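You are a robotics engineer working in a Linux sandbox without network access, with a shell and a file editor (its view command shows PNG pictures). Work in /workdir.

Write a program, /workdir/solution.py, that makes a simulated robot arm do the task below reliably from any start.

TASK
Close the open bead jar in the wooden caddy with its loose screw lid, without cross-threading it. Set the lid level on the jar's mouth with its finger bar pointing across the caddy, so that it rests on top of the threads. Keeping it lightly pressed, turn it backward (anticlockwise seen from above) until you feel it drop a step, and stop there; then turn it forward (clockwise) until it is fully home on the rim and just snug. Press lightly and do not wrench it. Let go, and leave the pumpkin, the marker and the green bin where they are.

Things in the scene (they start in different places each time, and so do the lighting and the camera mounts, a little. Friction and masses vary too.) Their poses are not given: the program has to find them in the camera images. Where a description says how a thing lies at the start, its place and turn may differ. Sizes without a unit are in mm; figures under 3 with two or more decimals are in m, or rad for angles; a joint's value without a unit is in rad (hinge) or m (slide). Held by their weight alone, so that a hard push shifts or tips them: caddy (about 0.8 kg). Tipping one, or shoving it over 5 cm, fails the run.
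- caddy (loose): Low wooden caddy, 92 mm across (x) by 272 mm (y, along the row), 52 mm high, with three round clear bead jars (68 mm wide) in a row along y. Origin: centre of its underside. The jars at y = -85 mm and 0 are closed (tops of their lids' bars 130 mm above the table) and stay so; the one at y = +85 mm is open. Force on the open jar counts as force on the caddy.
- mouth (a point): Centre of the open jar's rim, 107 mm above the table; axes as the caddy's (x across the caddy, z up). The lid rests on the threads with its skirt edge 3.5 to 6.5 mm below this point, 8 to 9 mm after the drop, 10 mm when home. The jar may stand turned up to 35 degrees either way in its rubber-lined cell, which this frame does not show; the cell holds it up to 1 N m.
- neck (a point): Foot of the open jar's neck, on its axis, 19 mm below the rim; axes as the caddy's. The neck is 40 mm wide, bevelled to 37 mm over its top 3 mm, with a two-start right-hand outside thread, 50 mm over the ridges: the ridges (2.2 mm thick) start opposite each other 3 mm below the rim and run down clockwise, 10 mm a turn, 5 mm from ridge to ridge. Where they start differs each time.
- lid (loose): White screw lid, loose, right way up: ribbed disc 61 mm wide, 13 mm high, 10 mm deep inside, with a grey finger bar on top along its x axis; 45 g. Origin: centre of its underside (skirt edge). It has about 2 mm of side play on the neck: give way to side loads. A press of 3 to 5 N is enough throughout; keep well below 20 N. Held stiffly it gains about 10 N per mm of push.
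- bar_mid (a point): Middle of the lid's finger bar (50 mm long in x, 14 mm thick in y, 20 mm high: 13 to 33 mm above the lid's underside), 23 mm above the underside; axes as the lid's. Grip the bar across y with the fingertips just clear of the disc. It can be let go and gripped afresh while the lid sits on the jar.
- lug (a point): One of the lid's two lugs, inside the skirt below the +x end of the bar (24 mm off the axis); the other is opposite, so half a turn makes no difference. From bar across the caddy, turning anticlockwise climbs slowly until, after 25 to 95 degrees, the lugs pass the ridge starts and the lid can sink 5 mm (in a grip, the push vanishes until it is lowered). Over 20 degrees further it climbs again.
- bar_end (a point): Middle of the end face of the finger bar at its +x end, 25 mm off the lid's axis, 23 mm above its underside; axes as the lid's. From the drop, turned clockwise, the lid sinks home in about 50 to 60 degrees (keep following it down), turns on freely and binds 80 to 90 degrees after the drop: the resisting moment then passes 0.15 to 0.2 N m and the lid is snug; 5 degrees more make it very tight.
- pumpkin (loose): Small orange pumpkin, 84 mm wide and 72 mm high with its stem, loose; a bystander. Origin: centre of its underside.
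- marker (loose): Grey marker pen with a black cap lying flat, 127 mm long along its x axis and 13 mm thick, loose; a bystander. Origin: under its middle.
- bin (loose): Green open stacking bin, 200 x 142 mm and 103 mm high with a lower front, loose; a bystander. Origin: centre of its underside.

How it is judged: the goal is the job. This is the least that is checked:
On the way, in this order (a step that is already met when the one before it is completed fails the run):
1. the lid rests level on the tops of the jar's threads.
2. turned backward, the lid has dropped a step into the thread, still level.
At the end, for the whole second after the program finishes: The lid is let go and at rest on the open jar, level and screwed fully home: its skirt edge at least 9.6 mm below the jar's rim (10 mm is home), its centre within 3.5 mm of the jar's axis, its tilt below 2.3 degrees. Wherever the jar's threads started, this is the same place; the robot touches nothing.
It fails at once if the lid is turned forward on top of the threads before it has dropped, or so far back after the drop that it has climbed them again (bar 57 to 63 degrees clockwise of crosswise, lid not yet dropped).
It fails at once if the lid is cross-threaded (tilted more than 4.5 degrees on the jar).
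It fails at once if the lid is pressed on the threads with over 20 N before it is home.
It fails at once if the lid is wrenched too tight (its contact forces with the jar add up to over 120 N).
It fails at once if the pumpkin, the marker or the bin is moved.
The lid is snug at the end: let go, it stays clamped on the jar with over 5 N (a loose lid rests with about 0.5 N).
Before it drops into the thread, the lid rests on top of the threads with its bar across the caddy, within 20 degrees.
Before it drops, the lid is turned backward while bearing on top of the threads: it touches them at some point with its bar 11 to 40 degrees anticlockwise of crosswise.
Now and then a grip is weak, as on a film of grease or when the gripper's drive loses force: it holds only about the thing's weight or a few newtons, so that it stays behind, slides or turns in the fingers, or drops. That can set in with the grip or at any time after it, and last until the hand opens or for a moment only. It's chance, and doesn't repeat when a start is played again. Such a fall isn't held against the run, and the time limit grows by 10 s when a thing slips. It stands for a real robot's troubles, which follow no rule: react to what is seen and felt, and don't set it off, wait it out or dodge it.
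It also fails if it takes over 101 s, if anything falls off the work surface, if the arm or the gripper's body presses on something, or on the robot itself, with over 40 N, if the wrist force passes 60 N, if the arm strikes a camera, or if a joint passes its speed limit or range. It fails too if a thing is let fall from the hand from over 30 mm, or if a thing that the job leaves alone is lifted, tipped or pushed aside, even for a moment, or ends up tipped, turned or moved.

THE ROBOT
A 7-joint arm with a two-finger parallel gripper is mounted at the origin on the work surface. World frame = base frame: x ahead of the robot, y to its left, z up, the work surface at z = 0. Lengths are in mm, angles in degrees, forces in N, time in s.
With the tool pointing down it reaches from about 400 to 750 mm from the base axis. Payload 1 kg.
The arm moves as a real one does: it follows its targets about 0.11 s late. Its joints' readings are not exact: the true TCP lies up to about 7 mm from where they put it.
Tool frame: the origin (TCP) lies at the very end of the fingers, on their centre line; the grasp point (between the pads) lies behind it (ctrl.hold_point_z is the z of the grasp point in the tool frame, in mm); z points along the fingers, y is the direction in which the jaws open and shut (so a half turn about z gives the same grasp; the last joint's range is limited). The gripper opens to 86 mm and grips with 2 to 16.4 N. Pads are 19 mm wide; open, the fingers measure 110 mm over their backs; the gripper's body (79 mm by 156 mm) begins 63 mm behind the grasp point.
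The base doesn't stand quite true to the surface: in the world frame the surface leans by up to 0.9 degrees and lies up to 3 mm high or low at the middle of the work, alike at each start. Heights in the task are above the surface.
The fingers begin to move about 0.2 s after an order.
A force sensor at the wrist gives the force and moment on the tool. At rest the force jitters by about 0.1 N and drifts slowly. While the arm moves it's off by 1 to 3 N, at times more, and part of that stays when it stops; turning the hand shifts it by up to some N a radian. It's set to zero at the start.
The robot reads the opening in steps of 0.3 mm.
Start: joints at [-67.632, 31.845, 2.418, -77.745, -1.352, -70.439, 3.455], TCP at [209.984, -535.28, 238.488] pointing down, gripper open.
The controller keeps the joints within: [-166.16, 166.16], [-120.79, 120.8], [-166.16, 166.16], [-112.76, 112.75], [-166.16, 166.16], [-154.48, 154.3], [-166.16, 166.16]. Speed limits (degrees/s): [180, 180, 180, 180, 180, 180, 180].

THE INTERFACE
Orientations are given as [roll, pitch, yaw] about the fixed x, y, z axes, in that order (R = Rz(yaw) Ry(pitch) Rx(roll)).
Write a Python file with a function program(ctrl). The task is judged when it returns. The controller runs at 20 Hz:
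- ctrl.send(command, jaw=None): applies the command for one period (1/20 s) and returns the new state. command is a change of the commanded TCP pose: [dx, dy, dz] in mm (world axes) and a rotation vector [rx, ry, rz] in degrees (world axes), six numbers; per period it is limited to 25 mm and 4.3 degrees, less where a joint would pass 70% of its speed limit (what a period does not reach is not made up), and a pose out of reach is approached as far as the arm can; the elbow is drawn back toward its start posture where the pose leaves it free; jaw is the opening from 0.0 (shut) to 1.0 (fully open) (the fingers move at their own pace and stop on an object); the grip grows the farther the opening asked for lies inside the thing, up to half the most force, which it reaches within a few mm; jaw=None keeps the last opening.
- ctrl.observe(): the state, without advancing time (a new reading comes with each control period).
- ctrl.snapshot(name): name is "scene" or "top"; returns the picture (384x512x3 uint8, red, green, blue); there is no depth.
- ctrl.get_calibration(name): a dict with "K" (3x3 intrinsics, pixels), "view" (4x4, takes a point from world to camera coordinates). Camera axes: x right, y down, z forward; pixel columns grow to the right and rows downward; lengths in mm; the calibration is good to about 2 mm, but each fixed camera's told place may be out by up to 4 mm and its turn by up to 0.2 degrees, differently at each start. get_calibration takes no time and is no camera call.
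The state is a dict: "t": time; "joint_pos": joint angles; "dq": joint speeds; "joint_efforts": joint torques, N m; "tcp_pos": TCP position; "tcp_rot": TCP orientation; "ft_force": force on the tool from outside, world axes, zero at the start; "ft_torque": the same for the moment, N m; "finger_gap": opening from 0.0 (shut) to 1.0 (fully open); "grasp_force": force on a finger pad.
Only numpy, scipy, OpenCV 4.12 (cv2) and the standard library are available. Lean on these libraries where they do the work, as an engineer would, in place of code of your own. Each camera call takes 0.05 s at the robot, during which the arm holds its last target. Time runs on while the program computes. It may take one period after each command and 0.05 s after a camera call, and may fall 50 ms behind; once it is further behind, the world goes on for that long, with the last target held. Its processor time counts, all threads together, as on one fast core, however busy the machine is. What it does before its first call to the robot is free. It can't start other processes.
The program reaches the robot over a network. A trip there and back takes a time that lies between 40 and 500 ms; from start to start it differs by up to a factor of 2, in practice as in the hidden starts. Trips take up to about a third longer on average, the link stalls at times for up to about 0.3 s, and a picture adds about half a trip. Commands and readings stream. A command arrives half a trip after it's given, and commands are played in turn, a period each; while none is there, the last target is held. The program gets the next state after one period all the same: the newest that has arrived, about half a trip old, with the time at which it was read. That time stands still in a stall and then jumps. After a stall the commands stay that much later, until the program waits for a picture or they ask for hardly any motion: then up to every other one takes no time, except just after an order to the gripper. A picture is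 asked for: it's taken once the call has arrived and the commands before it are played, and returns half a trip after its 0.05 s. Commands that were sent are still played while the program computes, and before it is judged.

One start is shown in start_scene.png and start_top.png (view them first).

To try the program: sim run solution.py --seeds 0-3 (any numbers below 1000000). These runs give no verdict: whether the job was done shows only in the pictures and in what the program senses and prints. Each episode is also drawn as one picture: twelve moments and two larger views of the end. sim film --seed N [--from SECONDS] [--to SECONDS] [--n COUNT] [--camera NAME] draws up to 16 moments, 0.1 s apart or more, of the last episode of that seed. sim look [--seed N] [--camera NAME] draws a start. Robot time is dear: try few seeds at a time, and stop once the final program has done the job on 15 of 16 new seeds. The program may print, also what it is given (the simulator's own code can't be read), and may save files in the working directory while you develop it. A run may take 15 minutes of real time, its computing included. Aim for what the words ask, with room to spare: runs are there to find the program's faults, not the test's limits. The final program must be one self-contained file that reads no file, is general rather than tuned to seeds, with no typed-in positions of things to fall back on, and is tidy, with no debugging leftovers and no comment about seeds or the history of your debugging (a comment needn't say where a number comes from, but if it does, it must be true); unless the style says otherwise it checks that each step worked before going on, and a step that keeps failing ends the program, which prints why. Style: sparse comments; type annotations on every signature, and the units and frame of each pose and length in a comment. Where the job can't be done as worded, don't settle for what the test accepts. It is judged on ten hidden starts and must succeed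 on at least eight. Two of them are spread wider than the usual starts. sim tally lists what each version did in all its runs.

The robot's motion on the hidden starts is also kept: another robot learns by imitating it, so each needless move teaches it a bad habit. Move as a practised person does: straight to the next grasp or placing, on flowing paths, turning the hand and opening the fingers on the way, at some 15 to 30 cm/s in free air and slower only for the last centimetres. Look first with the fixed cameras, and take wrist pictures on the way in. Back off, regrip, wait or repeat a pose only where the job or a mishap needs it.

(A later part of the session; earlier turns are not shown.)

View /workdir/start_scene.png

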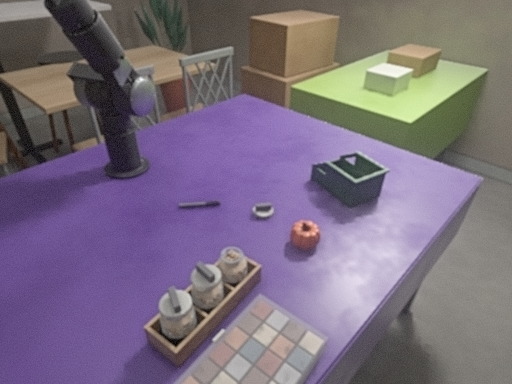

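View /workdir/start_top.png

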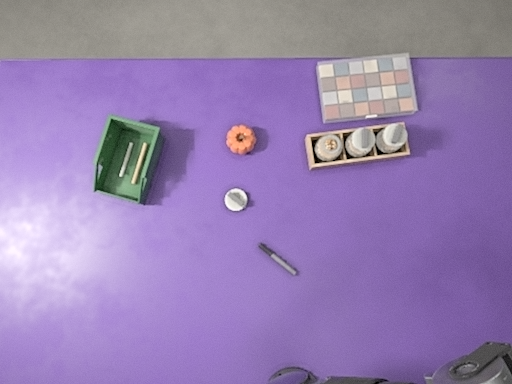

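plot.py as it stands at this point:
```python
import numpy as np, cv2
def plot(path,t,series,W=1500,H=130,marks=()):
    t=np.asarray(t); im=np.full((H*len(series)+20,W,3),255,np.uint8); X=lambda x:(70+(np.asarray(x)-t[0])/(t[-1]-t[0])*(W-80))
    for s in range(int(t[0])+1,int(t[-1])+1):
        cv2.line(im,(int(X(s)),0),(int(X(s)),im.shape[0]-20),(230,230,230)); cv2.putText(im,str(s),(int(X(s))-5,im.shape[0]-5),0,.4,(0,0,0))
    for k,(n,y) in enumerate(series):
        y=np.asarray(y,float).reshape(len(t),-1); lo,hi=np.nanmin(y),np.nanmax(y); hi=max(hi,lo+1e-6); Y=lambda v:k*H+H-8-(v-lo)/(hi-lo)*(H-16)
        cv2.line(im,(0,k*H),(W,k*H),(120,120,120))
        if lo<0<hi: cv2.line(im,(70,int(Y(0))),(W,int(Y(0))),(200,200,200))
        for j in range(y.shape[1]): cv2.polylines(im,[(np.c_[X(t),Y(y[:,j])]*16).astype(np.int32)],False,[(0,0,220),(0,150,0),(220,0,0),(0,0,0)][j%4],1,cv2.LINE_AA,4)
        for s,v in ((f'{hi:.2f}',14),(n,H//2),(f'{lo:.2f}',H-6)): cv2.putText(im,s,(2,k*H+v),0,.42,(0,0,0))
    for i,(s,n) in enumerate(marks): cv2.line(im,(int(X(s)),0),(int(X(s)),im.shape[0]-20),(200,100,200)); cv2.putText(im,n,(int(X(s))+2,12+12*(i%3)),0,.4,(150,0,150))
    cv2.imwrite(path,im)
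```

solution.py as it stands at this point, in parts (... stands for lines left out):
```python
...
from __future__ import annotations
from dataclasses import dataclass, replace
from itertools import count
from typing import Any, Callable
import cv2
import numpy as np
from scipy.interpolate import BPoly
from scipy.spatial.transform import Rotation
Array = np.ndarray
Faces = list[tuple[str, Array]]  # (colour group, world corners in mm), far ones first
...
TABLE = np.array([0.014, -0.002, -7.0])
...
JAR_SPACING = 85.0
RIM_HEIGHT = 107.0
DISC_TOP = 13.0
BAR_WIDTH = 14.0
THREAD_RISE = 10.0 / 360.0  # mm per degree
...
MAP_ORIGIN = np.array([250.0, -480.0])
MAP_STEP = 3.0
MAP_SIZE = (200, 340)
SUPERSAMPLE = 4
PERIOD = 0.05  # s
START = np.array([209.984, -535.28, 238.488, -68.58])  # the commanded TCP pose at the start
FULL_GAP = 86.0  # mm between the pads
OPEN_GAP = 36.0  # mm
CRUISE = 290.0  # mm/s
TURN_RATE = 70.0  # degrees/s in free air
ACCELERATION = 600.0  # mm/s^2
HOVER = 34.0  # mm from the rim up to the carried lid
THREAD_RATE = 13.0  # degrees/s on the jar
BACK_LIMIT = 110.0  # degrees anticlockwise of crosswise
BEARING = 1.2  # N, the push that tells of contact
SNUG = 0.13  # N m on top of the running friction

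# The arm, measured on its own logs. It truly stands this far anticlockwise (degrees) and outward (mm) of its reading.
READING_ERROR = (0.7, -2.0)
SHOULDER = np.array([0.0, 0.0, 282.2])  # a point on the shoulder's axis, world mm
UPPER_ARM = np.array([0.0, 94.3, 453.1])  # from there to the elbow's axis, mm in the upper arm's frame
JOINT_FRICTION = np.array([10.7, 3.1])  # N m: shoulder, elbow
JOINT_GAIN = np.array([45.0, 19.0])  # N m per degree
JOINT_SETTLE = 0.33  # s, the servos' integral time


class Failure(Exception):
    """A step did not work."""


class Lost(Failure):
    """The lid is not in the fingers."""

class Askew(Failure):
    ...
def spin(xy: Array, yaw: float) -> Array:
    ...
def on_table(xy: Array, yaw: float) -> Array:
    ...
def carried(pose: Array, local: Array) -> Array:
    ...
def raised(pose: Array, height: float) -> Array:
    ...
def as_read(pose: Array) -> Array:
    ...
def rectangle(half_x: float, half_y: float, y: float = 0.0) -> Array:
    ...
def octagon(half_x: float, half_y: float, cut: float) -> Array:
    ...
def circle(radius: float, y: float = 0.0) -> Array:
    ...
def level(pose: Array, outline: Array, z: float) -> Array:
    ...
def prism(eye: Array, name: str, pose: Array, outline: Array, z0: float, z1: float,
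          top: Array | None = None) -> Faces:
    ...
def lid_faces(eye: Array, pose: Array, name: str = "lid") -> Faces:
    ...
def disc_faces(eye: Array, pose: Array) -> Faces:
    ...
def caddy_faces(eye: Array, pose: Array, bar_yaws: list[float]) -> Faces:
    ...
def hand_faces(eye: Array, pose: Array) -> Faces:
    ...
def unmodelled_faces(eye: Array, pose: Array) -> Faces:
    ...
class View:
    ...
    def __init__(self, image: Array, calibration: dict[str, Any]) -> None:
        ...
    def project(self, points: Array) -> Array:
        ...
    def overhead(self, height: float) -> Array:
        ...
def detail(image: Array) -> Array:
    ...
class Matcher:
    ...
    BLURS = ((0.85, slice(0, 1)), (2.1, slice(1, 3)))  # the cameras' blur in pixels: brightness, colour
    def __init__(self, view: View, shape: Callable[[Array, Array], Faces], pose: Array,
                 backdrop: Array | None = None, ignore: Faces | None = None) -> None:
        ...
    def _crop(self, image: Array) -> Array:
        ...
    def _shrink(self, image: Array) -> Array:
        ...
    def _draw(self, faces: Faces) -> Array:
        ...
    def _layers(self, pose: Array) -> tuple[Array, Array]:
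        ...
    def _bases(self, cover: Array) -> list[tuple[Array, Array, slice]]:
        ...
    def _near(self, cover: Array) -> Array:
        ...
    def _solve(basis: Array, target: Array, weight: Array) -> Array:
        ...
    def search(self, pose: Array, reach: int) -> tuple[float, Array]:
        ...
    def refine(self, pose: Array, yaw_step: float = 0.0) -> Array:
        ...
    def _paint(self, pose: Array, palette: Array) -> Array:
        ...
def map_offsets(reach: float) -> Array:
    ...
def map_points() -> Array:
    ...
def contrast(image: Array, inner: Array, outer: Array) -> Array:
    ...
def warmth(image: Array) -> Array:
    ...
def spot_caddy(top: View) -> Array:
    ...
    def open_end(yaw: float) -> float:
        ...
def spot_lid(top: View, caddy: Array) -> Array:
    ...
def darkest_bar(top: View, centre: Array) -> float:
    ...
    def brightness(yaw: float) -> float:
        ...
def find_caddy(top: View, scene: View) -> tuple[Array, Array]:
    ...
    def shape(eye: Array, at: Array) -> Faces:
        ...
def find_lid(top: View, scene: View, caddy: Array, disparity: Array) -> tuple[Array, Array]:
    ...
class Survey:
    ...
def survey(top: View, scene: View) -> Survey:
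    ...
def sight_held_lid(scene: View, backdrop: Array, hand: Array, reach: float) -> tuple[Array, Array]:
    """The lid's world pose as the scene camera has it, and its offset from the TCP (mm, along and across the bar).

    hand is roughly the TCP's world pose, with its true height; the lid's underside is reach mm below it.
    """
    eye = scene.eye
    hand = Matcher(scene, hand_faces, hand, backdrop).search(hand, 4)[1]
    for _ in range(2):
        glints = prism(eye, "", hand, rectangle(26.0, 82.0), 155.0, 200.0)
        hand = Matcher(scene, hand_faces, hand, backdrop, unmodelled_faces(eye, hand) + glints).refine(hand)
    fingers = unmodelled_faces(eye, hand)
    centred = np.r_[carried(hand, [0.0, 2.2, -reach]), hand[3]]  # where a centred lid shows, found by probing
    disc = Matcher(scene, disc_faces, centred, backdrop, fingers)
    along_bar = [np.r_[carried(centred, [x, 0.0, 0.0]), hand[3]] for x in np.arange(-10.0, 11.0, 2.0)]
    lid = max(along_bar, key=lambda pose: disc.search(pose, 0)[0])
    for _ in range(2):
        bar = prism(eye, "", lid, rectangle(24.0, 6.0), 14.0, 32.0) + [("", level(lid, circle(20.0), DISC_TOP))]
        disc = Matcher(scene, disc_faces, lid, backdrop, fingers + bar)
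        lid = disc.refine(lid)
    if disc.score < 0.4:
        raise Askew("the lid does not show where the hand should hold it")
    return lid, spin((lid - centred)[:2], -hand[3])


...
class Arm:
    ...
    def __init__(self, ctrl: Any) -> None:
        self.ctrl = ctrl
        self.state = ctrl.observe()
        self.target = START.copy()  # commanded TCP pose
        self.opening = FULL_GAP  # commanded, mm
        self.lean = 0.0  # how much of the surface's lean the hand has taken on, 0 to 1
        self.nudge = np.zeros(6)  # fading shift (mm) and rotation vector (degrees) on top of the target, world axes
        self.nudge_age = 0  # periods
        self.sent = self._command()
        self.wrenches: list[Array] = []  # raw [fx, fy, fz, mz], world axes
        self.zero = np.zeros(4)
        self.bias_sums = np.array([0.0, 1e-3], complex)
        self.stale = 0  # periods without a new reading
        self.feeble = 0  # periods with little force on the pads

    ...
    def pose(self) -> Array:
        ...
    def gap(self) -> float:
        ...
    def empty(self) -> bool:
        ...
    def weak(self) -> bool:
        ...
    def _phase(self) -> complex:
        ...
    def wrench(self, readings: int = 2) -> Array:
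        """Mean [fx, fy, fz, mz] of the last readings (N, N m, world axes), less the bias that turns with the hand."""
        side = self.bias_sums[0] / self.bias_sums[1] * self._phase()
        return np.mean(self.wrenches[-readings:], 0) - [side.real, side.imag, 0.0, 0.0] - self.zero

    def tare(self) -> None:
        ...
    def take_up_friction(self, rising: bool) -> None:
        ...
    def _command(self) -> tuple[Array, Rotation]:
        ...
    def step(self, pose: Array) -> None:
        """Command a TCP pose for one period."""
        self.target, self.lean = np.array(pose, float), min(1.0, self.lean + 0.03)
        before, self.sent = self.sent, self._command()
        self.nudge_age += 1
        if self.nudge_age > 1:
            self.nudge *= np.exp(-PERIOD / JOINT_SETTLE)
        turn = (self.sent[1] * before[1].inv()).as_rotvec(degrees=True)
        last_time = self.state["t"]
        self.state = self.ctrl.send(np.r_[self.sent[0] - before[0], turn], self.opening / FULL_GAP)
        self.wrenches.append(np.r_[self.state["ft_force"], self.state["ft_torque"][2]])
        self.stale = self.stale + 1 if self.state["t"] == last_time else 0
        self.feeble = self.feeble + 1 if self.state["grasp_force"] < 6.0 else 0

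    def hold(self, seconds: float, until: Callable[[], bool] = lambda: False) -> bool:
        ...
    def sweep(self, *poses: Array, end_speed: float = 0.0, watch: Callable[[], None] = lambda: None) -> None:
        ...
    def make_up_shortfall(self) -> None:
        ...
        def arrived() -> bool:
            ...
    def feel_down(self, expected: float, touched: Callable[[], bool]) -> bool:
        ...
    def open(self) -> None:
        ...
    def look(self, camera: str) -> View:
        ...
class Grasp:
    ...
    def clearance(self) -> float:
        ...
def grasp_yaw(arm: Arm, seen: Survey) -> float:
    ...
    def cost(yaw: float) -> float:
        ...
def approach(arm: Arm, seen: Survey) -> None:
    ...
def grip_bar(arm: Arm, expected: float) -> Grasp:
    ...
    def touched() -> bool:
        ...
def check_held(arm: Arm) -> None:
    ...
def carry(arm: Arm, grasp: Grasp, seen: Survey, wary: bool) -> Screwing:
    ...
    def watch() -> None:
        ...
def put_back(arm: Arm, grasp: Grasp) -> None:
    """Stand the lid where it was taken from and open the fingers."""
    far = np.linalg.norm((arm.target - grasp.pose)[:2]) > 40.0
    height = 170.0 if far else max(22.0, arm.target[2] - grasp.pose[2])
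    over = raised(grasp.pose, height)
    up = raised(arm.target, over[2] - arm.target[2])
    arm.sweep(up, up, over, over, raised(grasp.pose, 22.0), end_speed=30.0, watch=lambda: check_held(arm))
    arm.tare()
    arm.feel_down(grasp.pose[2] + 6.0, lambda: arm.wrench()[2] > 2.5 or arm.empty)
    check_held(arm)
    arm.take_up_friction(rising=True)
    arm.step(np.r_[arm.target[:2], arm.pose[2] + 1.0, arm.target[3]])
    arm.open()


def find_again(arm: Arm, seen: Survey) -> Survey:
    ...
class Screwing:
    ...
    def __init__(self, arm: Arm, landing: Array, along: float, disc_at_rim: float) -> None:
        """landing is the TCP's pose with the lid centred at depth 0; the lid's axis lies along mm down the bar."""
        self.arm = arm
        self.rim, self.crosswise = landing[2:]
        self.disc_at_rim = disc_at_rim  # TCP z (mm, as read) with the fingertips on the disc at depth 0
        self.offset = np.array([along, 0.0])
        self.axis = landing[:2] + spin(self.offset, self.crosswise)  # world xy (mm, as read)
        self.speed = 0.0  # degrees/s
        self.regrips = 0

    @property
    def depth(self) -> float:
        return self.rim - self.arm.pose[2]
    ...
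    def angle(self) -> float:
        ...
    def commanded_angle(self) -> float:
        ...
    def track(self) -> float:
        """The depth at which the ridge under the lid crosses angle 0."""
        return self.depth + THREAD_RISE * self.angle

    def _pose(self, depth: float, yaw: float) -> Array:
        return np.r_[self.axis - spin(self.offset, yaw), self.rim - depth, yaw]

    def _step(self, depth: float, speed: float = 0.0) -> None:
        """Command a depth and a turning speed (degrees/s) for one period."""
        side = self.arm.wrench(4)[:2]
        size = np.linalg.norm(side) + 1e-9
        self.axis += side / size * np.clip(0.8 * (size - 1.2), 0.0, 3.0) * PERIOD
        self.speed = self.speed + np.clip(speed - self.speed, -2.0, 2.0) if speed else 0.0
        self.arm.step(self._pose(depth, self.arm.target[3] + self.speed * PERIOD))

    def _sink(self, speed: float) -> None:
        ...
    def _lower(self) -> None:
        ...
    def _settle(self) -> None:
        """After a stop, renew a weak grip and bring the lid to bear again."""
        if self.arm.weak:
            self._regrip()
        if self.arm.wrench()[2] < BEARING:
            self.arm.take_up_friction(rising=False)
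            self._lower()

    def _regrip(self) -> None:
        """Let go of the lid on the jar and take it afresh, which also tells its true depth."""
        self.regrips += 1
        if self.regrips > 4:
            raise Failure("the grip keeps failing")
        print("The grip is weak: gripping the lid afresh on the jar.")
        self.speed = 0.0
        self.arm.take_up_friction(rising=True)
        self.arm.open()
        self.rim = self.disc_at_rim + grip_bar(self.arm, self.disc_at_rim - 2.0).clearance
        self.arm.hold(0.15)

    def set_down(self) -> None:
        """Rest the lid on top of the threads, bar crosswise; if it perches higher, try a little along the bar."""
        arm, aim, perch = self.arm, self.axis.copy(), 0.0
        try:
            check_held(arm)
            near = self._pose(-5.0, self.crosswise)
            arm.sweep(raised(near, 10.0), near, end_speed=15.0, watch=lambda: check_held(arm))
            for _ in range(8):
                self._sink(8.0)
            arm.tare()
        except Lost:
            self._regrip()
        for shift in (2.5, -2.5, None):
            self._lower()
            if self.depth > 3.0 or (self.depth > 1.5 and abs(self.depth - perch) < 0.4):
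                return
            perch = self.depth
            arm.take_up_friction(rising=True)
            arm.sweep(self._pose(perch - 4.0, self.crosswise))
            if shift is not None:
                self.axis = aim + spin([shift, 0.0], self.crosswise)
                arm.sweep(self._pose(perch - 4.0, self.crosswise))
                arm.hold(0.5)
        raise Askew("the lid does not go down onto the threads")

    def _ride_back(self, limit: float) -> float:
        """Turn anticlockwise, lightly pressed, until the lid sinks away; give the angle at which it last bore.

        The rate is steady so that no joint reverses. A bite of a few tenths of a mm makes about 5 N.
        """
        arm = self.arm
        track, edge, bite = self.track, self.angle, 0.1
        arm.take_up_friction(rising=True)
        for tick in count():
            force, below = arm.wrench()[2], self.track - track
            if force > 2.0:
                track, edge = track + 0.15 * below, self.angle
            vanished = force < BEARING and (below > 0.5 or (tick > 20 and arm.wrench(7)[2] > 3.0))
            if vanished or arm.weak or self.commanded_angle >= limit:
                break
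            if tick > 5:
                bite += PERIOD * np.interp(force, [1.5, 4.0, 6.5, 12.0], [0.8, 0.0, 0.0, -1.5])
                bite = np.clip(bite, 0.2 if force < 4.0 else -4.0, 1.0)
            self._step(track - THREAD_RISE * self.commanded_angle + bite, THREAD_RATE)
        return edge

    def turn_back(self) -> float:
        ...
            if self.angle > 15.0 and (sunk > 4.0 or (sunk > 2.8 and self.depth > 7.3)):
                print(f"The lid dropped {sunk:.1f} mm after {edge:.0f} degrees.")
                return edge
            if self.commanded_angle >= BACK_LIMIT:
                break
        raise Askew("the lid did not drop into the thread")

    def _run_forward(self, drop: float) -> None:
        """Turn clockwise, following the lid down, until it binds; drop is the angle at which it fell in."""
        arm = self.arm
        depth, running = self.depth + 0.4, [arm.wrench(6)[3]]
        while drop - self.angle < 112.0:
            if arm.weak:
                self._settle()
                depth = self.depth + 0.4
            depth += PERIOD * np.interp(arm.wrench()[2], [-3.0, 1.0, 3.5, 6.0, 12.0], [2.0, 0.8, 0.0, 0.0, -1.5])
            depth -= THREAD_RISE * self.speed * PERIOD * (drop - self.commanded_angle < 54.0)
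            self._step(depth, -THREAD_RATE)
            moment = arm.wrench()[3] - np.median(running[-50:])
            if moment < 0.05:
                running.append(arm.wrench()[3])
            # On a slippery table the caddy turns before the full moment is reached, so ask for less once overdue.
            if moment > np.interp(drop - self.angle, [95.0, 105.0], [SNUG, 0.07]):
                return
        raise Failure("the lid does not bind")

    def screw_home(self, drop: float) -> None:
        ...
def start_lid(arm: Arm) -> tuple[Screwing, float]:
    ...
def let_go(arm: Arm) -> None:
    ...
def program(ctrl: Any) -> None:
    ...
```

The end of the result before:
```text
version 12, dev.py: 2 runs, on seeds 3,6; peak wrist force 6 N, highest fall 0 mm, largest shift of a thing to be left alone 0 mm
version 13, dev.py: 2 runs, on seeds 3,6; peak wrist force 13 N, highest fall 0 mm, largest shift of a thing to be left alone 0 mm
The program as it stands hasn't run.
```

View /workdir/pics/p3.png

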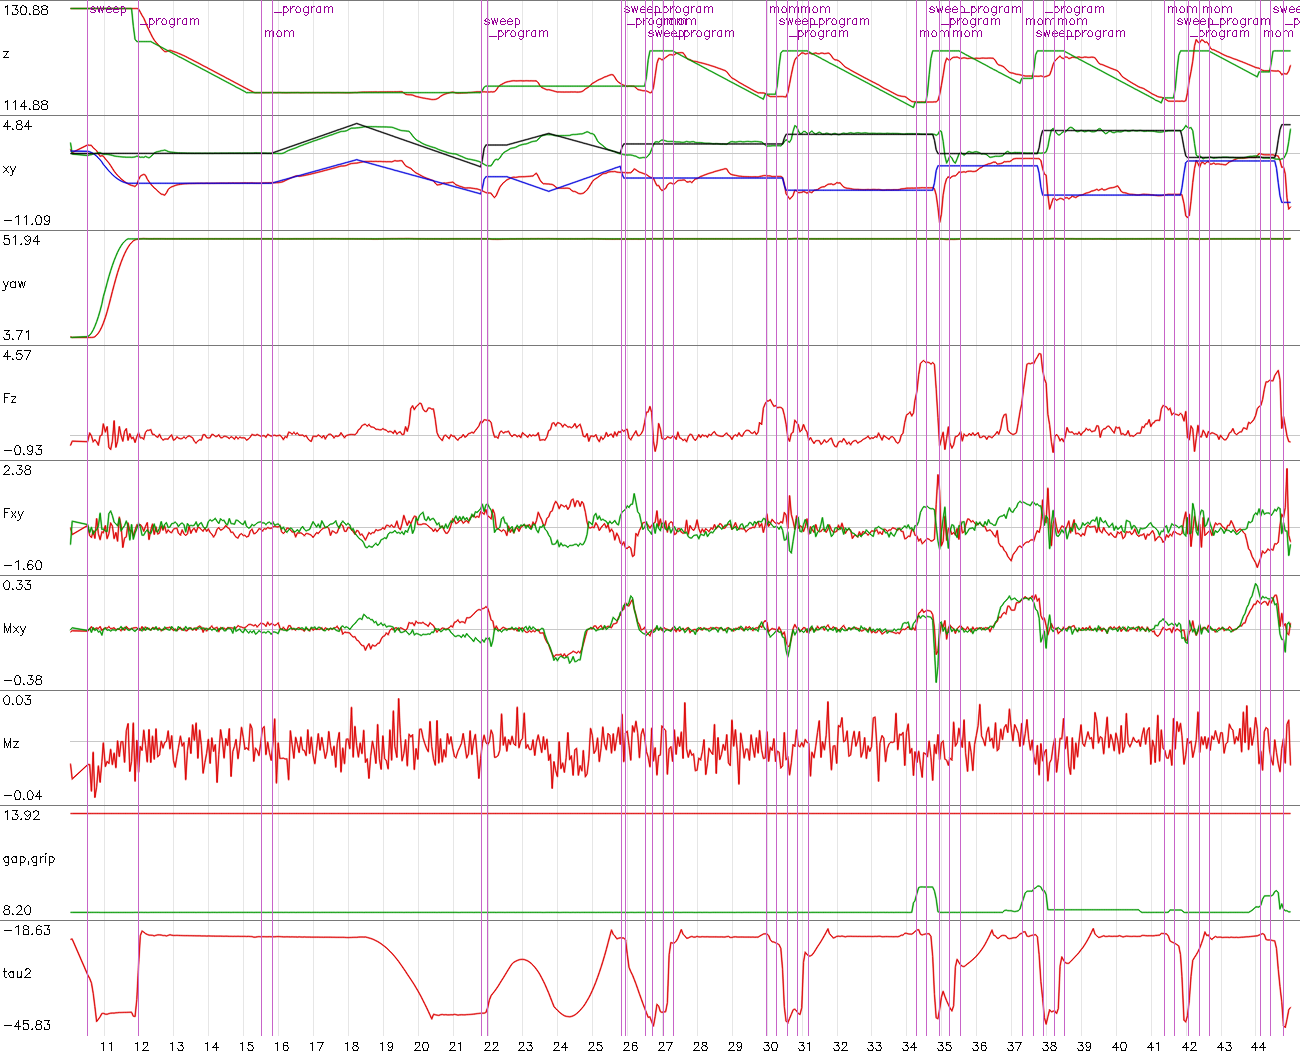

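```bash
cd /workdir && export OMP_NUM_THREADS=1; cat > bias.py <<'P'
import pickle,sys,numpy as np,cv2
from plot import plot
np.set_printoptions(precision=3,suppress=True,linewidth=200)
for s in sys.argv[1:]:
    A=pickle.load(open(f'data/{s}.pkl','rb'))['log']
    g=lambda k:np.array([l[k] for l in A]); tag=g('tag'); yaw=g('tcp_rot')[:,2]; yaw=np.radians(g('cy')+(yaw-g('cy')+180)%360-180); y0=np.radians(-68.58)
    W=np.c_[g('ft_force'),g('ft_torque')]; S=(tag=='sweep')&(np.abs(g('w')[:,2])<2); held=g('grasp_force')>5
    B=np.c_[np.cos(yaw)-np.cos(y0),np.sin(yaw)-np.sin(y0),held]; c=np.linalg.lstsq(B[S],W[S],rcond=None)[0]
    B2=np.c_[yaw-y0,held]; c2=np.linalg.lstsq(B2[S],W[S],rcond=None)[0]
    print(s,np.degrees([yaw.min(),yaw.max()]),'\n',c,'\n res',(W-B@c)[S].std(0),'\n lin',c2[0],(W-B2@c2)[S].std(0))
P
python3 bias.py map3 map6 probeb0 probeb5 probeb14 run8; cat fake.py tf.py
```

```text
map3 [-86.412  93.906] 
 [[-0.331  0.708 -0.131  0.007 -0.014 -0.009]
 [-0.857 -0.365 -0.103  0.018  0.016  0.005]
 [-0.054 -0.088 -0.638 -0.012  0.003 -0.001]] 
 res [0.522 0.518 0.49  0.032 0.024 0.01 ] 
 lin [-0.689 -0.238 -0.091  0.016  0.012  0.004] [0.535 0.564 0.491 0.032 0.025 0.011]
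map6 [-95.822 106.725] 
 [[-2.137  2.011 -0.058  0.055  0.041  0.022]
 [-2.033 -1.933 -0.157 -0.023  0.063 -0.104]
 [-0.128 -0.098 -0.176 -0.016  0.004  0.001]] 
 res [0.463 0.528 0.547 0.062 0.034 0.011] 
 lin [-0.832 -1.623 -0.094 -0.023  0.031 -0.07 ] [1.096 0.949 0.547 0.067 0.04  0.019]
probeb0 [-112.353   67.806] 
 [[-4.472  2.526 -0.292  0.082  0.126 -0.003]
 [-2.611 -4.141  0.022 -0.102  0.094  0.049]
 [-0.216  0.025 -0.455 -0.014  0.007  0.001]] 
 res [0.588 0.619 0.584 0.046 0.037 0.01 ] 
 lin [-3.577 -1.516 -0.098 -0.027  0.112  0.03 ] [1.31  1.49  0.592 0.061 0.052 0.013]
probeb5 [-110.956   80.118] 
 [[-2.16   0.054  0.028  0.003  0.107  0.029]
 [-0.104 -2.119 -0.005 -0.101  0.007  0.085]
 [ 0.223  0.013 -0.385 -0.009 -0.008 -0.008]] 
 res [0.634 0.722 0.621 0.045 0.031 0.012] 
 lin [-0.653 -1.276  0.005 -0.06   0.033  0.06 ] [1.007 0.801 0.621 0.049 0.049 0.015]
probeb14 [-73.614 106.783] 
 [[ 0.365 -0.213 -0.391 -0.014 -0.034 -0.006]
 [ 0.315  0.262  0.032  0.019 -0.001 -0.007]
 [-0.006  0.161 -0.561  0.005  0.014  0.003]] 
 res [0.606 0.655 0.646 0.056 0.032 0.01 ] 
 lin [ 0.167  0.233  0.077  0.017  0.004 -0.004] [0.623 0.651 0.658 0.056 0.034 0.01 ]
run8 [-68.604 112.951] 
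 [[ 2.356 -2.003 -0.357  0.03  -0.    -0.074]
 [ 3.48   1.84   0.234  0.029 -0.008  0.001]
 [-0.068  0.101 -0.278 -0.02   0.001 -0.003]] 
 res [0.644 0.715 0.813 0.054 0.018 0.011] 
 lin [ 3.852  0.391 -0.003  0.037 -0.006 -0.037] [0.643 0.778 0.813 0.054 0.018 0.013]
"""Rough stand-in for the arm's servo, the link and the thread (vertical contact only)."""
import numpy as np
from kin import *
KP=np.degrees([45,45,25,19,8,5,3.]); FR=np.array([3.6,10.7,3,3.1,.8,.65,.3]); W=np.array([0,.033,.036,.035,0,.03,0])
LEAN=R.from_rotvec([-.002,-.014,0])
class Fake:
    def __init__(s,rng,pose,frm,drop,rim,lag=3,stalls=True,fs=1.):
        s.rng=rng; s.drop=drop; s.rim=rim; s.cross=pose[3]; s.lag=lag; s.stalls=stalls; s.fr=FR*fs
        q=Q0; RR=lambda y:(LEAN*R.from_euler('xyz',[180,0,y],degrees=True)).as_matrix()
        pol=lambda p:np.array([np.hypot(p[0],p[1]),np.arctan2(p[1],p[0]),p[2],p[3]]); a=pol([210,-535,238,-68.6])
        for b,n in ((pol(frm),80),(pol(frm),40),(pol(pose),45),(pol(pose),6)):
            for u in np.linspace(0,1,n): c=a+(b-a)*u; q=step(q,np.array([c[0]*np.cos(c[1]),c[0]*np.sin(c[1]),c[2]]),RR(c[3]),W)
            a=b
        s.qc=q.copy(); s.q=q.copy(); s.ref=q.copy(); s.v=np.zeros(7); s.I=np.zeros(7); s.p=np.array(pose[:3],float); s.R=RR(pose[3]); s.t=0; s.queue=[]; s.out=[]; s.F=0; s.M=0; s.inside=False; s.stall=0; s.log=[]; s.tau=np.zeros(7)
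        s.out=[s.read()]*(lag+1)
    def read(s):
        p,r,J=fk(s.q); e=R.from_matrix(r).as_euler('xyz',degrees=True); n=s.rng.normal
        return dict(t=s.t,tcp_pos=p,tcp_rot=e,joint_pos=np.degrees(s.q),joint_efforts=s.tau+np.eye(7)[1]*(29*J[2,1]-23*np.sin(s.q[1])-1.1)+np.eye(7)[3]*27.7*J[2,3],ft_force=np.array([n(0,.2),n(0,.2),s.F+n(0,.25)]),ft_torque=np.array([0,0,s.M+n(0,.012)]),finger_gap=14/86,grasp_force=8.2)
    def observe(s): return s.out[0]
    def send(s,c,jaw=None):
        s.queue.append(np.array(c,float))
        if s.stalls and s.rng.random()<.008: s.stall=max(0,s.rng.integers(2,7)-len(s.queue)+1)
        q0=s.qc.copy()
        if s.stall: s.stall-=1
        else:
            for i in range(2 if len(s.queue)>1 and abs(s.queue[0][:3]).max()<.1 and abs(s.queue[0][3:]).max()<.1 else 1):
                c=s.queue.pop(0); s.p=s.p+c[:3]; s.R=R.from_rotvec(c[3:],degrees=True).as_matrix()@s.R; s.qc=step(s.qc,s.p,s.R,W)
        p,r,J=fk(s.q); qa=s.q.copy(); yaw=np.degrees(np.arctan2(r[1,0],r[0,0])); N=25; dt=.05/N; fast=abs(s.qc-q0).max()/.05>.28; pk=0
        for k in range(N):
            qc=q0+(s.qc-q0)*(k+1)/N; s.ref+=(qc-s.ref)*dt/.11; d=J@(s.q-qa); depth=s.rim-p[2]-d[2]*1000; a=yaw+np.degrees(d[5])-s.cross
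            top=3.5+(s.drop-a)/36
            if not s.inside and a>s.drop and depth>top+.5: s.inside=True; s.tdrop=a
            floor=min(top+5,10) if s.inside else (top if a<s.drop else 99); ceil=min(top+4.2,9.99) if s.inside and a<s.drop and depth>7.5 else -99
            s.F=28*(max(0,depth-floor)-max(0,ceil-depth)); pk=max(pk,s.F)
            s.M=-np.sign(s.v[6])*-.008*abs(s.F)*(abs(s.v[6])>1e-3)+(min(.27,max(0,s.drop-82-a)*.04) if s.inside else 0)
            s.tau=KP*(qc-s.q)+s.I; net=s.tau+J[2]*s.F; hold=s.fr*np.where(abs(s.v)>1e-4,1,1.15)
            s.v=np.where(abs(net)>hold,(net-np.sign(net)*s.fr)/(KP*.11),0); s.q=s.q+s.v*dt
            if not fast and abs(s.F)<5: s.I+=KP*(s.ref-s.q)/.33*dt
        s.t+=.05; s.out=s.out[1:]+[s.read()]; s.log.append([s.t,s.F,depth,s.rim-s.p[2],a,s.tau[1],s.tau[3],s.M,s.inside,*(p[:2])])
        if s.t>60: raise TimeoutError
        return s.out[0]
import sys,numpy as np,io,contextlib
import solution as P
from fake import *
from plot import plot
from multiprocessing import Pool
np.set_printoptions(precision=1,suppress=True,linewidth=200)
def one(k,draw=False):
    rng=np.random.default_rng(k); pose=np.array([rng.uniform(430,640),rng.uniform(-200,110),153.,rng.uniform(-25,25)]); frm=[rng.uniform(450,600),rng.uniform(120,330),40,rng.uniform(-90,90)]
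    drop=rng.uniform(25,95); lag=rng.integers(2,5); f=Fake(rng,pose,frm,drop,123.,lag,fs=rng.uniform(.95,1.07)); arm=P.Arm(f); arm.target=pose.copy(); arm.lean=1.; arm.sent=arm._command(); arm.opening=0; arm.hold(.4)
    z=123.+rng.normal(0,.4); S=P.Screwing(arm,np.r_[pose[:2]+rng.normal(0,2,2),z,pose[3]],rng.normal(0,2),z-1); T=[];why=''
    try:
        with contextlib.redirect_stdout(io.StringIO()):
            S.set_down(); T.append(f.t); d=S.turn_back(); T.append(f.t); S.screw_home(d); T.append(f.t); arm.ctrl.F and None; P.let_go(arm) if 0 else arm.hold(.05)
    except (P.Failure,TimeoutError) as e: why=repr(e)
    L=np.array(f.log)
    if draw:
        L2=L[L[:,0]>T[0]-1]; plot(f'pics/f{k}.png',L2[:,0],[('F',L2[:,1]),('-depth',-L2[:,2:4]),('angle',L2[:,4]),('tau2',L2[:,5]),('tau4',L2[:,6]),('xy',L2[:,9:]-L2[0,9:])],W=900,H=100,marks=[(t,'') for t in T])
    if why: return f'{k} FAIL {why} drop {drop:.0f} peak {L[:,1].max():.1f}',None
    b=L[(L[:,0]>T[0])&(L[:,4]<drop)&(L[:,8]==0)]; fw=L[L[:,0]>T[1]]
    r=np.array([b[:,1].max(),np.median(b[:,1]),(b[:,1]<1).mean()*100,L[:,4].max()-drop,d-drop,fw[:,1].max(),fw[:,1].min(),drop-82-(arm.target[3]-pose[3]),T[1]-T[0],T[2]-T[1]])
    return f'{k} drop {drop:.0f} lag {lag} {r}',r
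if __name__=='__main__':
    if sys.argv[1]=='d':
        import cv2
        ks=list(map(int,sys.argv[2:]))
        for k in ks: print(one(k,True)[0])
        I=[cv2.imread(f'pics/f{k}.png') for k in ks]; cv2.imwrite('pics/p.png',np.vstack([np.hstack(I[i:i+2]) for i in range(0,len(I),2)]))
    elif sys.argv[1]=='opt':
        base=dict(P.K); rng=np.random.default_rng(1); sd=dict(kick=.08,ti=.04,acc=.5,w1=1.5,nh=1,ex=1.5,t0=2,t1=3,b0=.15,bite=.08); lo=dict(acc=.7,w1=0,nh=0,t0=0,t1=2,bite=.3)
        def ev(K):
            P.K.update(K)
            with Pool(4) as p: O=p.map(one,range(48))
            r=np.array([o[1] if o[1] is not None else np.full(10,30.) for o in O]); return (np.maximum(r[:,0]-7,0)**2).mean()/4+r[:,2].mean()/4+r[:,8].mean()*.5,r
        best,r=ev(base); print(best,r.mean(0),r.max(0))
        for it in range(int(sys.argv[2])):
            c=dict(base)
            for k in rng.choice(list(sd),3,replace=False): c[k]=max(lo.get(k,-9),round(c[k]+rng.normal()*sd[k],0 if k in('w1','nh','t0','t1') else 2))
            v,r=ev(c)
            if v<best: best,base=v,c; print(round(v,2),{k:float(c[k]) for k in sd},r.mean(0),r.max(0),flush=True)
    else:
        O=Pool(4).map(one,range(int(sys.argv[1]))); print('back: max med off% | over derr | fwd max min past | times')
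        for o in O:
            if o[1] is None or len(sys.argv)>2: print(o[0])
        r=np.array([o[1] for o in O if o[1] is not None]); print('mean',r.mean(0)); print('max ',r.max(0)); print('min ',r.min(0))
```

```bash
cd /workdir && export OMP_NUM_THREADS=1; cp solution.py old2.py; python3 - <<'P'
s=open('solution.py').read()
def rep(a,b):
    global s
    assert s.count(a)==1,(s.count(a),a); s=s.replace(a,b)
def between(a,b,new):
    global s
    i=s.index(a); j=s.index(b,i); s=s[:i]+new+s[j:]
rep('''BEARING = 1.2  # N, the push that tells of contact
''','''BEARING = 1.3  # N, the push that tells of contact
WRIST_LEVER = 0.2  # m from the wrist sensor down to the lid's skirt
''')
rep('''    return lid, spin((lid - centred)[:2], -hand[3])
''','''    along, across = spin((lid - centred)[:2], -hand[3])
    # The fingers centre the bar, so an offset across it is an error, most of it along the line of sight.
    sight = spin((lid[:2] - eye[:2]) / np.linalg.norm(lid[:2] - eye[:2]), -hand[3])
    slide = -across * sight[1] / (sight[1] ** 2 + 0.1) * sight
    return lid + np.r_[0.7 * spin(slide, hand[3]), 0.0, 0.0], np.array([along + slide[0], across])
''')
rep('''# raw [fx, fy, fz, mz], world axes
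        self.zero = np.zeros(4)''','''# raw [side x, side y, push, moment about z], world axes
        self.zero = np.zeros(4)''')
rep('''        """Mean [fx, fy, fz, mz] of the last readings (N, N m, world axes), less the bias that turns with the hand."""
''','''        """Mean side load (x, y) and push in N, and moment about z in N m; world axes.

        The side load comes from the tipping moment, which is the less noisy, minus the bias that turns with the hand.
        """
''')
rep('''        self.wrenches.append(np.r_[self.state["ft_force"], self.state["ft_torque"][2]])
''','''        mx, my, mz = self.state["ft_torque"]
        self.wrenches.append(np.array([-my / WRIST_LEVER, mx / WRIST_LEVER, self.state["ft_force"][2], mz]))
''')
rep('''    up = raised(arm.target, over[2] - arm.target[2])
    arm.sweep(up, up, over, over,''','''    up = raised(arm.target, over[2] - arm.target[2])
    arm.take_up_friction(rising=True)
    arm.sweep(up, up, over, over,''')
rep('''        self.regrips = 0
''','''        self.regrips = 0
        self.eased = 0.0  # mm across the bar, toward an even bearing of the lugs
        self.tops: list[float] = []  # tracks on which the lid has borne before the drop
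        self.drag = 0.0  # N across the bar when the lid last bore
''')
between('    def _step(self, depth','    def _regrip(','''    def _side_load(self) -> Array:
        """Along and across the bar, N."""
        return spin(self.arm.wrench(3)[:2], -self.arm.target[3])

    def _step(self, depth: float, speed: float = 0.0, slack: tuple[float, float] = (0.7, 0.7)) -> None:
        """Command a depth and a turning speed (degrees/s) for one period; yield to side loads over slack (N)."""
        side = self._side_load()
        give = np.clip(1.5 * (side - np.clip(side, -np.array(slack), slack)), -3.0, 3.0)  # mm/s
        self.axis += spin(give, self.arm.target[3]) * PERIOD * (self.arm.stale < 2)
        self.speed = self.speed + np.clip(speed - self.speed, -2.0, 2.0) if speed else 0.0
        self.arm.step(self._pose(depth, self.arm.target[3] + self.speed * PERIOD))

    def _sink(self, speed: float) -> None:
        """One period of lowering at speed mm/s, unless the link has stalled."""
        self._step(self.rim - self.arm.target[2] + speed * PERIOD * (self.arm.stale < 2))

    def _lower(self, push: float) -> None:
        """Lower the lid until it bears with this push (N)."""
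        while self.arm.wrench()[2] < push:
            if self.arm.empty:
                self._regrip()
            if self.depth > 12.5:
                raise Askew("the lid met no thread")
            self._sink(np.interp(self.arm.wrench()[2], [0.8, 1.6], [3.0, 1.0]))

    def _settle(self) -> None:
        """After a stop, renew a weak grip and bring the lid to bear again."""
        if self.arm.weak:
            self._regrip()
        if self.arm.wrench()[2] < 2.0:
            self.arm.take_up_friction(rising=False)
            self._lower(2.0)

    def _hop(self, shift: Array, turn: float = 0.0) -> None:
        """Lift the lid just clear, move it (mm along and across the bar), turn it (degrees) and lower it again."""
        depth, yaw = self.depth - 2.5, self.arm.target[3]
        self.arm.take_up_friction(rising=True)
        for fraction in np.r_[np.zeros(8), np.linspace(0.0, 1.0, 12)]:
            pose = self._pose(depth, yaw + fraction * turn)
            self.arm.step(pose + np.r_[fraction * spin(shift, yaw), 0.0, 0.0])
        self.axis += spin(shift, yaw)
        self.arm.hold(0.3)
        self.arm.take_up_friction(rising=False)
        self._lower(2.0)

''')
between('        arm, aim, perch = self.arm','        try:','        arm = self.arm\n')
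between('        for shift in (2.5, -2.5, None):','    def _run_forward','''        self._lower(BEARING)
        for shift in (2.5, -5.0):
            perch = self.depth
            if perch > 2.8:
                return
            self._hop(np.array([shift, 0.0]))
            if self.depth > 1.5 and abs(self.depth - perch) < 0.4:
                return
        if self.depth <= 2.8:
            raise Askew("the lid does not go down onto the threads")

    def _even_out(self) -> None:
        """Off centre, the lid bears on the lug that is ahead, whose drag pulls it toward the jar's axis: follow that.

        Once that lug has left its ridge the other drags the wrong way, so the lid is eased one way only.
        """
        pull = self.drag - np.clip(self.drag, -0.2, 0.2)
        if abs(self.eased) < (2.5 if pull * self.eased > 0 else 0.4):
            move = np.clip(2.0 * pull, -1.2, 1.2) * PERIOD
            self.eased += move
            self.axis += spin([0.0, move], self.arm.target[3])

    def _ride_back(self, limit: float) -> float:
        """Turn anticlockwise, lightly pressed, until the lid sinks away; give the angle at which it last bore.

        The rate is steady so that no joint reverses.
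        """
        arm = self.arm
        level, edge, aim = self.track, self.angle, self.track + K['b0']
        arm.take_up_friction(rising=True)
        for tick in count():
            force = arm.wrench()[2]
            if force > 2.0 and tick > 8:
                level, edge, self.drag = self.track, self.angle, self._side_load()[1]
                self.tops.append(level)
                self._even_out()
            vanished = force < BEARING and (self.track > level + K['bl'] or (tick > 20 and arm.wrench(7)[2] > K['vf']))
            if vanished or arm.weak or self.commanded_angle >= limit:
                break
            if tick > K['t0']:
                aim += PERIOD * np.interp(force, [1.0, 3.0, 4.3, 6.0, 12.0], [K['v1'], K['v3'], 0.0, -K['v6'], -1.5])
                aim = min(aim, self.track + K['bm'])
            self._step(aim - THREAD_RISE * self.commanded_angle, THREAD_RATE, slack=(0.8, 1.6))
        return edge

    def _sunk(self) -> float:
        """How far the lid is below the tops of the threads, mm."""
        return self.track - float(np.median(self.tops))

    def _dropped(self) -> bool:
        return self.angle > 15.0 and (self._sunk() > 3.7 or (self._sunk() > 3.0 and self.depth > 7.5))

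    def _feel_across(self) -> None:
        """The lid hangs part way down, its skirt on a ridge: try it to either side of the bar's line."""
        side = -np.copysign(2.2, self.drag)  # the lug that bore last is the one that is behind
        for steps in (1, -2, 3, -4, 2):
            self._hop(np.array([0.0, steps * side]), np.clip(BACK_LIMIT - self.commanded_angle, 0.0, 3.0))
            if self._dropped():
                return

    def turn_back(self) -> float:
        """Turn anticlockwise until the lid has dropped a step; give the angle at which it did."""
        self.tops, searched = [self.track + 0.3], False
        for _ in range(8):
            edge = self._ride_back(BACK_LIMIT)
            at_limit = self.commanded_angle >= BACK_LIMIT
            for _ in range(12 * at_limit):
                self._sink(0.0)
            self._settle()
            if not self._dropped() and (at_limit or (not searched and self.angle > 20.0 and self._sunk() > K['sb'])):
                print("The lid hangs on a ridge: feeling for the thread's middle.")
                self._feel_across()
                searched = True
            if self._dropped():
                print(f"The lid dropped {self._sunk():.1f} mm after {edge:.0f} degrees.")
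                return edge
            if at_limit:
                break
        raise Askew("the lid did not drop into the thread")

''')
rep("[-3.0, 1.0, 3.5, 6.0, 12.0], [2.0, 0.8, 0.0, 0.0, -1.5])","[-3.0, 1.0, 3.0, 4.3, 6.0, 12.0], [2.0, 0.7, 0.1, 0.0, -0.15, -1.5])")
rep("class Failure","import os\nK=dict(b0=.25,t0=5,v1=.7,v3=.15,v6=.15,bm=1.,bl=.6,vf=2.5,sb=.9);K.update(eval('dict('+os.environ.get('K','')+')'))\nclass Failure")
open('solution.py','w').write(s)

s=open('fake.py').read()
rep("s.out=[s.read()]*(lag+1)","s.c=np.array(pose[:2],float); s.e=0; s.tilt=0; s.tilt0=0; s.f=np.zeros(2); s.feq=np.zeros(2); s.ins=[False,False]; s.mu=.22; s.ba=np.zeros(2); s.tl=0\n        s.out=[s.read()]*(lag+1)")
rep("np.array([0,0,s.M+n(0,.012)])","np.array([s.feq[1]*.2+n(0,.015),-s.feq[0]*.2+n(0,.015),s.M+n(0,.012)])")
between("            top=3.5+","            s.M=-",'''            w=np.radians(a+s.cross); u=np.array([np.cos(w),np.sin(w)]); v=np.array([-u[1],u[0]]); o=p[:2]+d[:2]*1000+s.e*u-s.c; b,ac=o@u,o@v; s.ba=(b,ac); pen=[]; hook=0; catch=0
            for i,sg in enumerate((1,-1)):
                la=a+sg*ac*2.6; top=3.5+(s.drop-la)/36; dl=depth+sg*(s.tilt+s.tilt0)
                if la>s.drop: s.ins[i]=dl>top+1.5
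                fl=top+5 if (la>s.drop or s.ins[i]) else top+max(0,la-s.drop+6)**2/60
                if s.ins[i] and la<s.drop: hook+=14*max(0,min(top+4.0,9.9)-dl); catch+=(dl<top+3.3)*min(.25,(s.drop-la)*.04)
                pen.append(dl-min(fl,10))
            Fs=[14*max(0,x) for x in pen]; tl=0
            if Fs[0]+Fs[1]>0:
                tl=-14*(pen[0]-pen[1])/(19+28)
                if pen[0]+tl<0: tl=14*pen[1]/33
                elif pen[1]-tl<0: tl=-14*pen[0]/33
                Fs=[14*max(0,pen[0]+tl),14*max(0,pen[1]-tl)]
            df=Fs[0]-Fs[1]; s.tilt-=np.sign(df)*.25*(abs(df)/3.5)**2.5*dt; s.tl=np.degrees((s.tilt+tl+s.tilt0)/24)
            turn=np.clip(-s.v[6]/.05,-1,1); sk=0; fa=-s.mu*df*turn; fb=0; cop=np.array([24*df,0.])
            if abs(ac)>2.2:
                fl=3.7+np.degrees(np.arcsin(2.2/abs(ac)))/36; pz=depth-fl; px=abs(ac)-2.2
                if pz>0:
                    if px<min(pz,1.): fa-=np.sign(ac)*4*px; sk=2*px
                    else: sk=8*pz; fa-=np.sign(ac)*sk*(.6 if px<1 else .1); fb-=np.sign(ac)*sk*s.mu*turn
                    cop[1]-=np.sign(ac)*27*sk
            pl=3. if depth<7 else 2.3
            fb-=np.sign(b)*4*max(0,abs(b)-pl)
            s.inside=all(s.ins); s.F=sum(Fs)+sk-hook; pk=max(pk,s.F); s.f=fb*u+fa*v; s.feq=s.f+(cop[0]*u+cop[1]*v)/200
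''')
rep("if s.inside else 0)\n","if s.inside else 0)+catch\n")
rep("net=s.tau+J[2]*s.F;","net=s.tau+J[2]*s.F+s.f@J[:2];")
rep("s.inside,*(p[:2])]","s.inside,*s.ba,s.tl,np.hypot(*s.f)]")
rep("s.t>60","s.t>80")
open('fake2.py','w').write(s)
P
cat > tg.py <<'P'
import sys,numpy as np,io,contextlib
import solution as P
from fake2 import *
from plot import plot
from multiprocessing import Pool
np.set_printoptions(precision=1,suppress=True,linewidth=200)
def one(k,draw=False):
    rng=np.random.default_rng(k); pose=np.array([rng.uniform(450,640),rng.uniform(-200,110),153.,rng.uniform(-25,25)]); frm=[rng.uniform(450,600),rng.uniform(120,330),40,rng.uniform(-90,90)]
    drop=rng.uniform(27,97); lag=rng.integers(2,5); f=Fake(rng,pose,frm,drop,123.,lag,fs=rng.uniform(.95,1.07)); arm=P.Arm(f); arm.target=pose.copy(); arm.lean=1.; arm.sent=arm._command(); arm.opening=0; arm.hold(.4)
    z=123.+rng.normal(0,.4); f.e=rng.normal(0,3); f.tilt0=rng.normal(0,.13); f.mu=rng.uniform(.15,.3); land=pose[:2]+rng.normal(0,2,2); le=np.clip(rng.normal(0,1.5,2),-3,3); f.c=land+P.spin([f.e,0],pose[3])+le
    S=P.Screwing(arm,np.r_[land,z,pose[3]],f.e+rng.normal(0,2.2),z-1); T=[];why=''; out=io.StringIO(); hops=[0,0]
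    h=S._hop; S._hop=lambda *a:(hops.__setitem__(0,hops[0]+1),h(*a)); r=S._ride_back; S._ride_back=lambda *a:(hops.__setitem__(1,hops[1]+1),r(*a))[1]
    try:
        with contextlib.redirect_stdout(out):
            S.set_down(); T.append(f.t); d=S.turn_back(); T.append(f.t); S.screw_home(d); T.append(f.t); arm.hold(.05)
    except (P.Failure,TimeoutError) as e: why=repr(e)
    L=np.array(f.log)
    if draw:
        L2=L[L[:,0]>T[0]-1]; plot(f'pics/f{k}.png',L2[:,0],[('F',L2[:,1]),('-depth',-L2[:,2:4]),('angle',L2[:,4]),('tau2',L2[:,5]),('al,ac',L2[:,9:11]),('tilt',L2[:,11])],W=800,H=90,marks=[(t,'') for t in T])
    if why: return f'{k} FAIL {why} drop {drop:.0f} peak {L[:,1].max():.1f}',None
    b=L[(L[:,0]>T[0])&(L[:,4]<drop-3)&(L[:,0]<T[1])]; fw=L[L[:,0]>T[1]]; i=np.argmax(L[:,4]>drop-12)
    r=np.array([L[L[:,0]<T[1],1].max(),np.median(b[:,1]),(b[:,1]<1).mean()*100,L[:,4].max()-drop,d-drop,abs(L[i,10]),abs(L[:,11]).max(),L[:,12].max(),*hops,fw[:,1].max(),fw[:,1].min(),drop-82-(arm.target[3]-pose[3]),T[1]-T[0],T[2]-T[1]])
    return f'{k} drop {drop:.0f} lag {lag} {r}',r
if __name__=='__main__':
    if sys.argv[1]=='d':
        import cv2
        ks=list(map(int,sys.argv[2:]))
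        for k in ks: print(one(k,True)[0])
        I=[cv2.imread(f'pics/f{k}.png') for k in ks]; cv2.imwrite('pics/p.png',np.vstack([np.hstack(I[i:i+2]) for i in range(0,len(I),2)]))
    else:
        O=Pool(4).map(one,range(int(sys.argv[1]))); print('back: max med off% | over derr ac tilt side hops rides | fwd max min past | times')
        for o in O:
            if o[1] is None or len(sys.argv)>2: print(o[0])
        r=np.array([o[1] for o in O if o[1] is not None]); print('mean',r.mean(0)); print('max ',r.max(0)); print('min ',r.min(0))
P
time python3 tg.py 40 v
```

```text
back: max med off% | over derr ac tilt side hops rides | fwd max min past | times
0 drop 69 lag 4 [ 5.8  5.   2.7 25.6 -4.7  1.8  4.5  2.6  0.   1.   5.1  4.3  6.3  9.   8.9]
1 drop 85 lag 2 [8.2 5.  0.  8.2 1.6 1.1 0.5 1.2 0.  1.  5.2 3.5 6.2 9.1 7.6]
2 drop 40 lag 4 [ 6.7  5.4  4.8 26.4  2.8  0.5  0.8  1.4  0.   1.   5.2  3.1  9.5  6.7  9.2]
3 drop 61 lag 2 [ 8.3  5.   0.  30.4  4.5  3.2  0.4  2.5  1.   1.   5.4  2.4 10.  11.   9.6]
4 drop 83 lag 3 [ 5.2  5.   0.7 26.9  1.4  1.6  0.6  2.1  0.   1.   5.1  3.4 10.2 10.9  9.3]
5 drop 56 lag 2 [11.1  5.  12.6  3.5 -4.2  1.7  4.3  4.2  1.   1.   5.4  2.6  8.3  8.8  7.4]
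6 drop 74 lag 4 [ 6.3  5.   1.7 31.3  3.2  1.7  0.6  1.   0.   1.   7.2  2.2  8.5  9.9  9.5]
7 drop 27 lag 3 [10.6  3.2  4.4  5.1 -3.9  0.9  4.5  2.   1.   1.   5.5  3.1  8.7  6.8  7.5]
8 drop 58 lag 3 [ 6.5  5.   0.  30.7  5.4  3.5  0.6  2.4  1.   1.   7.8  1.2  7.1 11.   9.4]
9 drop 87 lag 4 [14.6  5.   7.4  6.5 -7.9  2.9  4.8  1.   3.   1.   5.1  3.4 11.2 16.1  7.8]
10 drop 75 lag 3 [ 7.7  5.   0.8 34.8  1.5  0.3  0.5  1.5  0.   1.   5.1  3.7  8.8 10.6  9.8]
11 drop 32 lag 3 [11.5  3.8 14.   6.7 -7.2  2.4  4.9  1.   3.   1.   9.6  0.2 10.5 11.5  7.8]
12 drop 74 lag 3 [ 9.7  5.   0.   6.3 -2.4  0.4  4.5  0.8  0.   1.   6.7  3.8  9.5  8.3  7.7]
13 drop 70 lag 4 [10.3  5.   0.   6.9 -2.3  0.3  0.1  0.5  0.   1.   7.3  3.4 10.1  8.3  7.8]
14 drop 80 lag 2 [ 5.4  5.   0.  29.7  0.9  0.3  0.3  0.7  0.   1.   5.1  3.   6.8 10.6  9.3]
15 drop 77 lag 3 [ 5.3  5.   0.  27.2  5.9  3.5  0.5  2.   1.   1.   6.7  2.2  8.6 12.2  9.2]
16 FAIL Askew('the lid did not drop into the thread') drop 88 peak 14.3
17 drop 57 lag 3 [ 7.3  5.   0.  22.5 -1.   0.2  0.4  4.5  0.   1.   5.4  3.3 10.7  7.9  9. ]
18 drop 72 lag 4 [ 6.5  5.   1.7 29.5  3.3  2.6  0.5  3.5  0.   1.   5.3  3.6 10.9  9.5  9.6]
19 drop 82 lag 2 [10.2  5.  14.1 28.6 23.8  5.   4.   3.2  2.   2.   6.2  0.6  9.3 15.3  9.4]
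20 drop 34 lag 3 [ 5.6  5.1  0.  31.3  1.1  0.1  0.4  1.9  0.   1.   6.3  3.9  8.5  6.6  9.5]
21 drop 57 lag 4 [ 8.7  5.   0.  27.4  0.6  1.9  0.4  1.   0.   1.   5.1  3.7  7.8  8.4  9.2]
22 drop 87 lag 2 [ 5.1  5.   0.  23.4 -2.1  0.6  4.6  0.5  0.   1.   5.2  3.4  7.2 10.8  8.8]
23 drop 41 lag 2 [ 5.1  5.   1.6 24.7  1.8  0.6  0.3  1.   0.   1.   5.1  3.3 10.5  6.7  9.2]
24 drop 88 lag 3 [ 5.9  5.   0.  21.9  0.3  2.   0.4  0.9  0.   1.   5.1  3.9  9.4 10.9  8.9]
25 FAIL Askew('the lid did not drop into the thread') drop 96 peak 6.6
26 drop 71 lag 4 [ 5.9  5.   1.8 31.2  4.   1.6  0.7  2.   1.   1.   5.1  2.8  9.2 12.   9.6]
27 drop 28 lag 4 [ 7.2  3.7 25.  37.9  6.8  1.8  1.   4.4  1.   1.   5.1  1.8 11.6  9.  10.3]
28 drop 88 lag 2 [ 7.5  5.1  0.7  6.1 -1.1  1.   4.5  1.   0.   1.   5.2  3.   6.3  9.4  7.4]
29 drop 55 lag 2 [ 5.6  5.   8.  35.3  4.6  1.8  0.6  4.6  3.   1.   7.2  1.6  8.4 15.3  9.8]
30 drop 50 lag 4 [ 7.1  5.1  1.2  6.3 -2.3  1.   4.4  0.9  0.   1.   5.5  3.8  6.2  6.5  7.4]
31 drop 31 lag 4 [11.8  8.   0.  23.7  3.1  1.3  4.5  0.8  0.   2.   5.1  3.6  8.2  6.   8.9]
32 FAIL Askew('the lid did not drop into the thread') drop 95 peak 19.2
33 drop 80 lag 4 [ 8.5  5.   3.9  4.1 -4.4  2.3  4.3  1.5  0.   1.   8.5  4.4  9.6  8.7  7.5]
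34 drop 89 lag 3 [ 5.6  5.   0.  21.4 -0.2  1.2  0.4  1.7  0.   1.  11.3  3.6  9.3 11.1  8.8]
35 drop 59 lag 2 [11.   5.   2.1  6.2 -4.7  1.8  4.4  2.9  1.   1.   5.6  3.3  6.9  9.4  7.5]
36 FAIL Askew('the lid did not drop into the thread') drop 64 peak 9.4
37 FAIL Askew('the lid did not drop into the thread') drop 96 peak 7.8
38 drop 85 lag 4 [ 8.2  5.   0.  24.6  1.7  2.4  0.4  2.   0.   1.   5.1  3.8  9.3 10.9  9.1]
39 drop 38 lag 4 [11.3  4.  12.5  7.5 -1.8  0.4  4.3  0.6  0.   1.   6.7  3.6  6.9  5.6  7.6]
mean [ 7.9  5.   3.5 20.6  0.8  1.6  2.1  1.9  0.5  1.1  6.   3.   8.8  9.7  8.7]
max  [14.6  8.  25.  37.9 23.8  5.   4.9  4.6  3.   2.  11.3  4.4 11.6 16.1 10.3]
min  [ 5.1  3.2  0.   3.5 -7.9  0.1  0.1  0.5  0.   1.   5.1  0.2  6.2  5.6  7.4]

real	0m12.866s
user	0m39.730s
sys	0m0.246s
```

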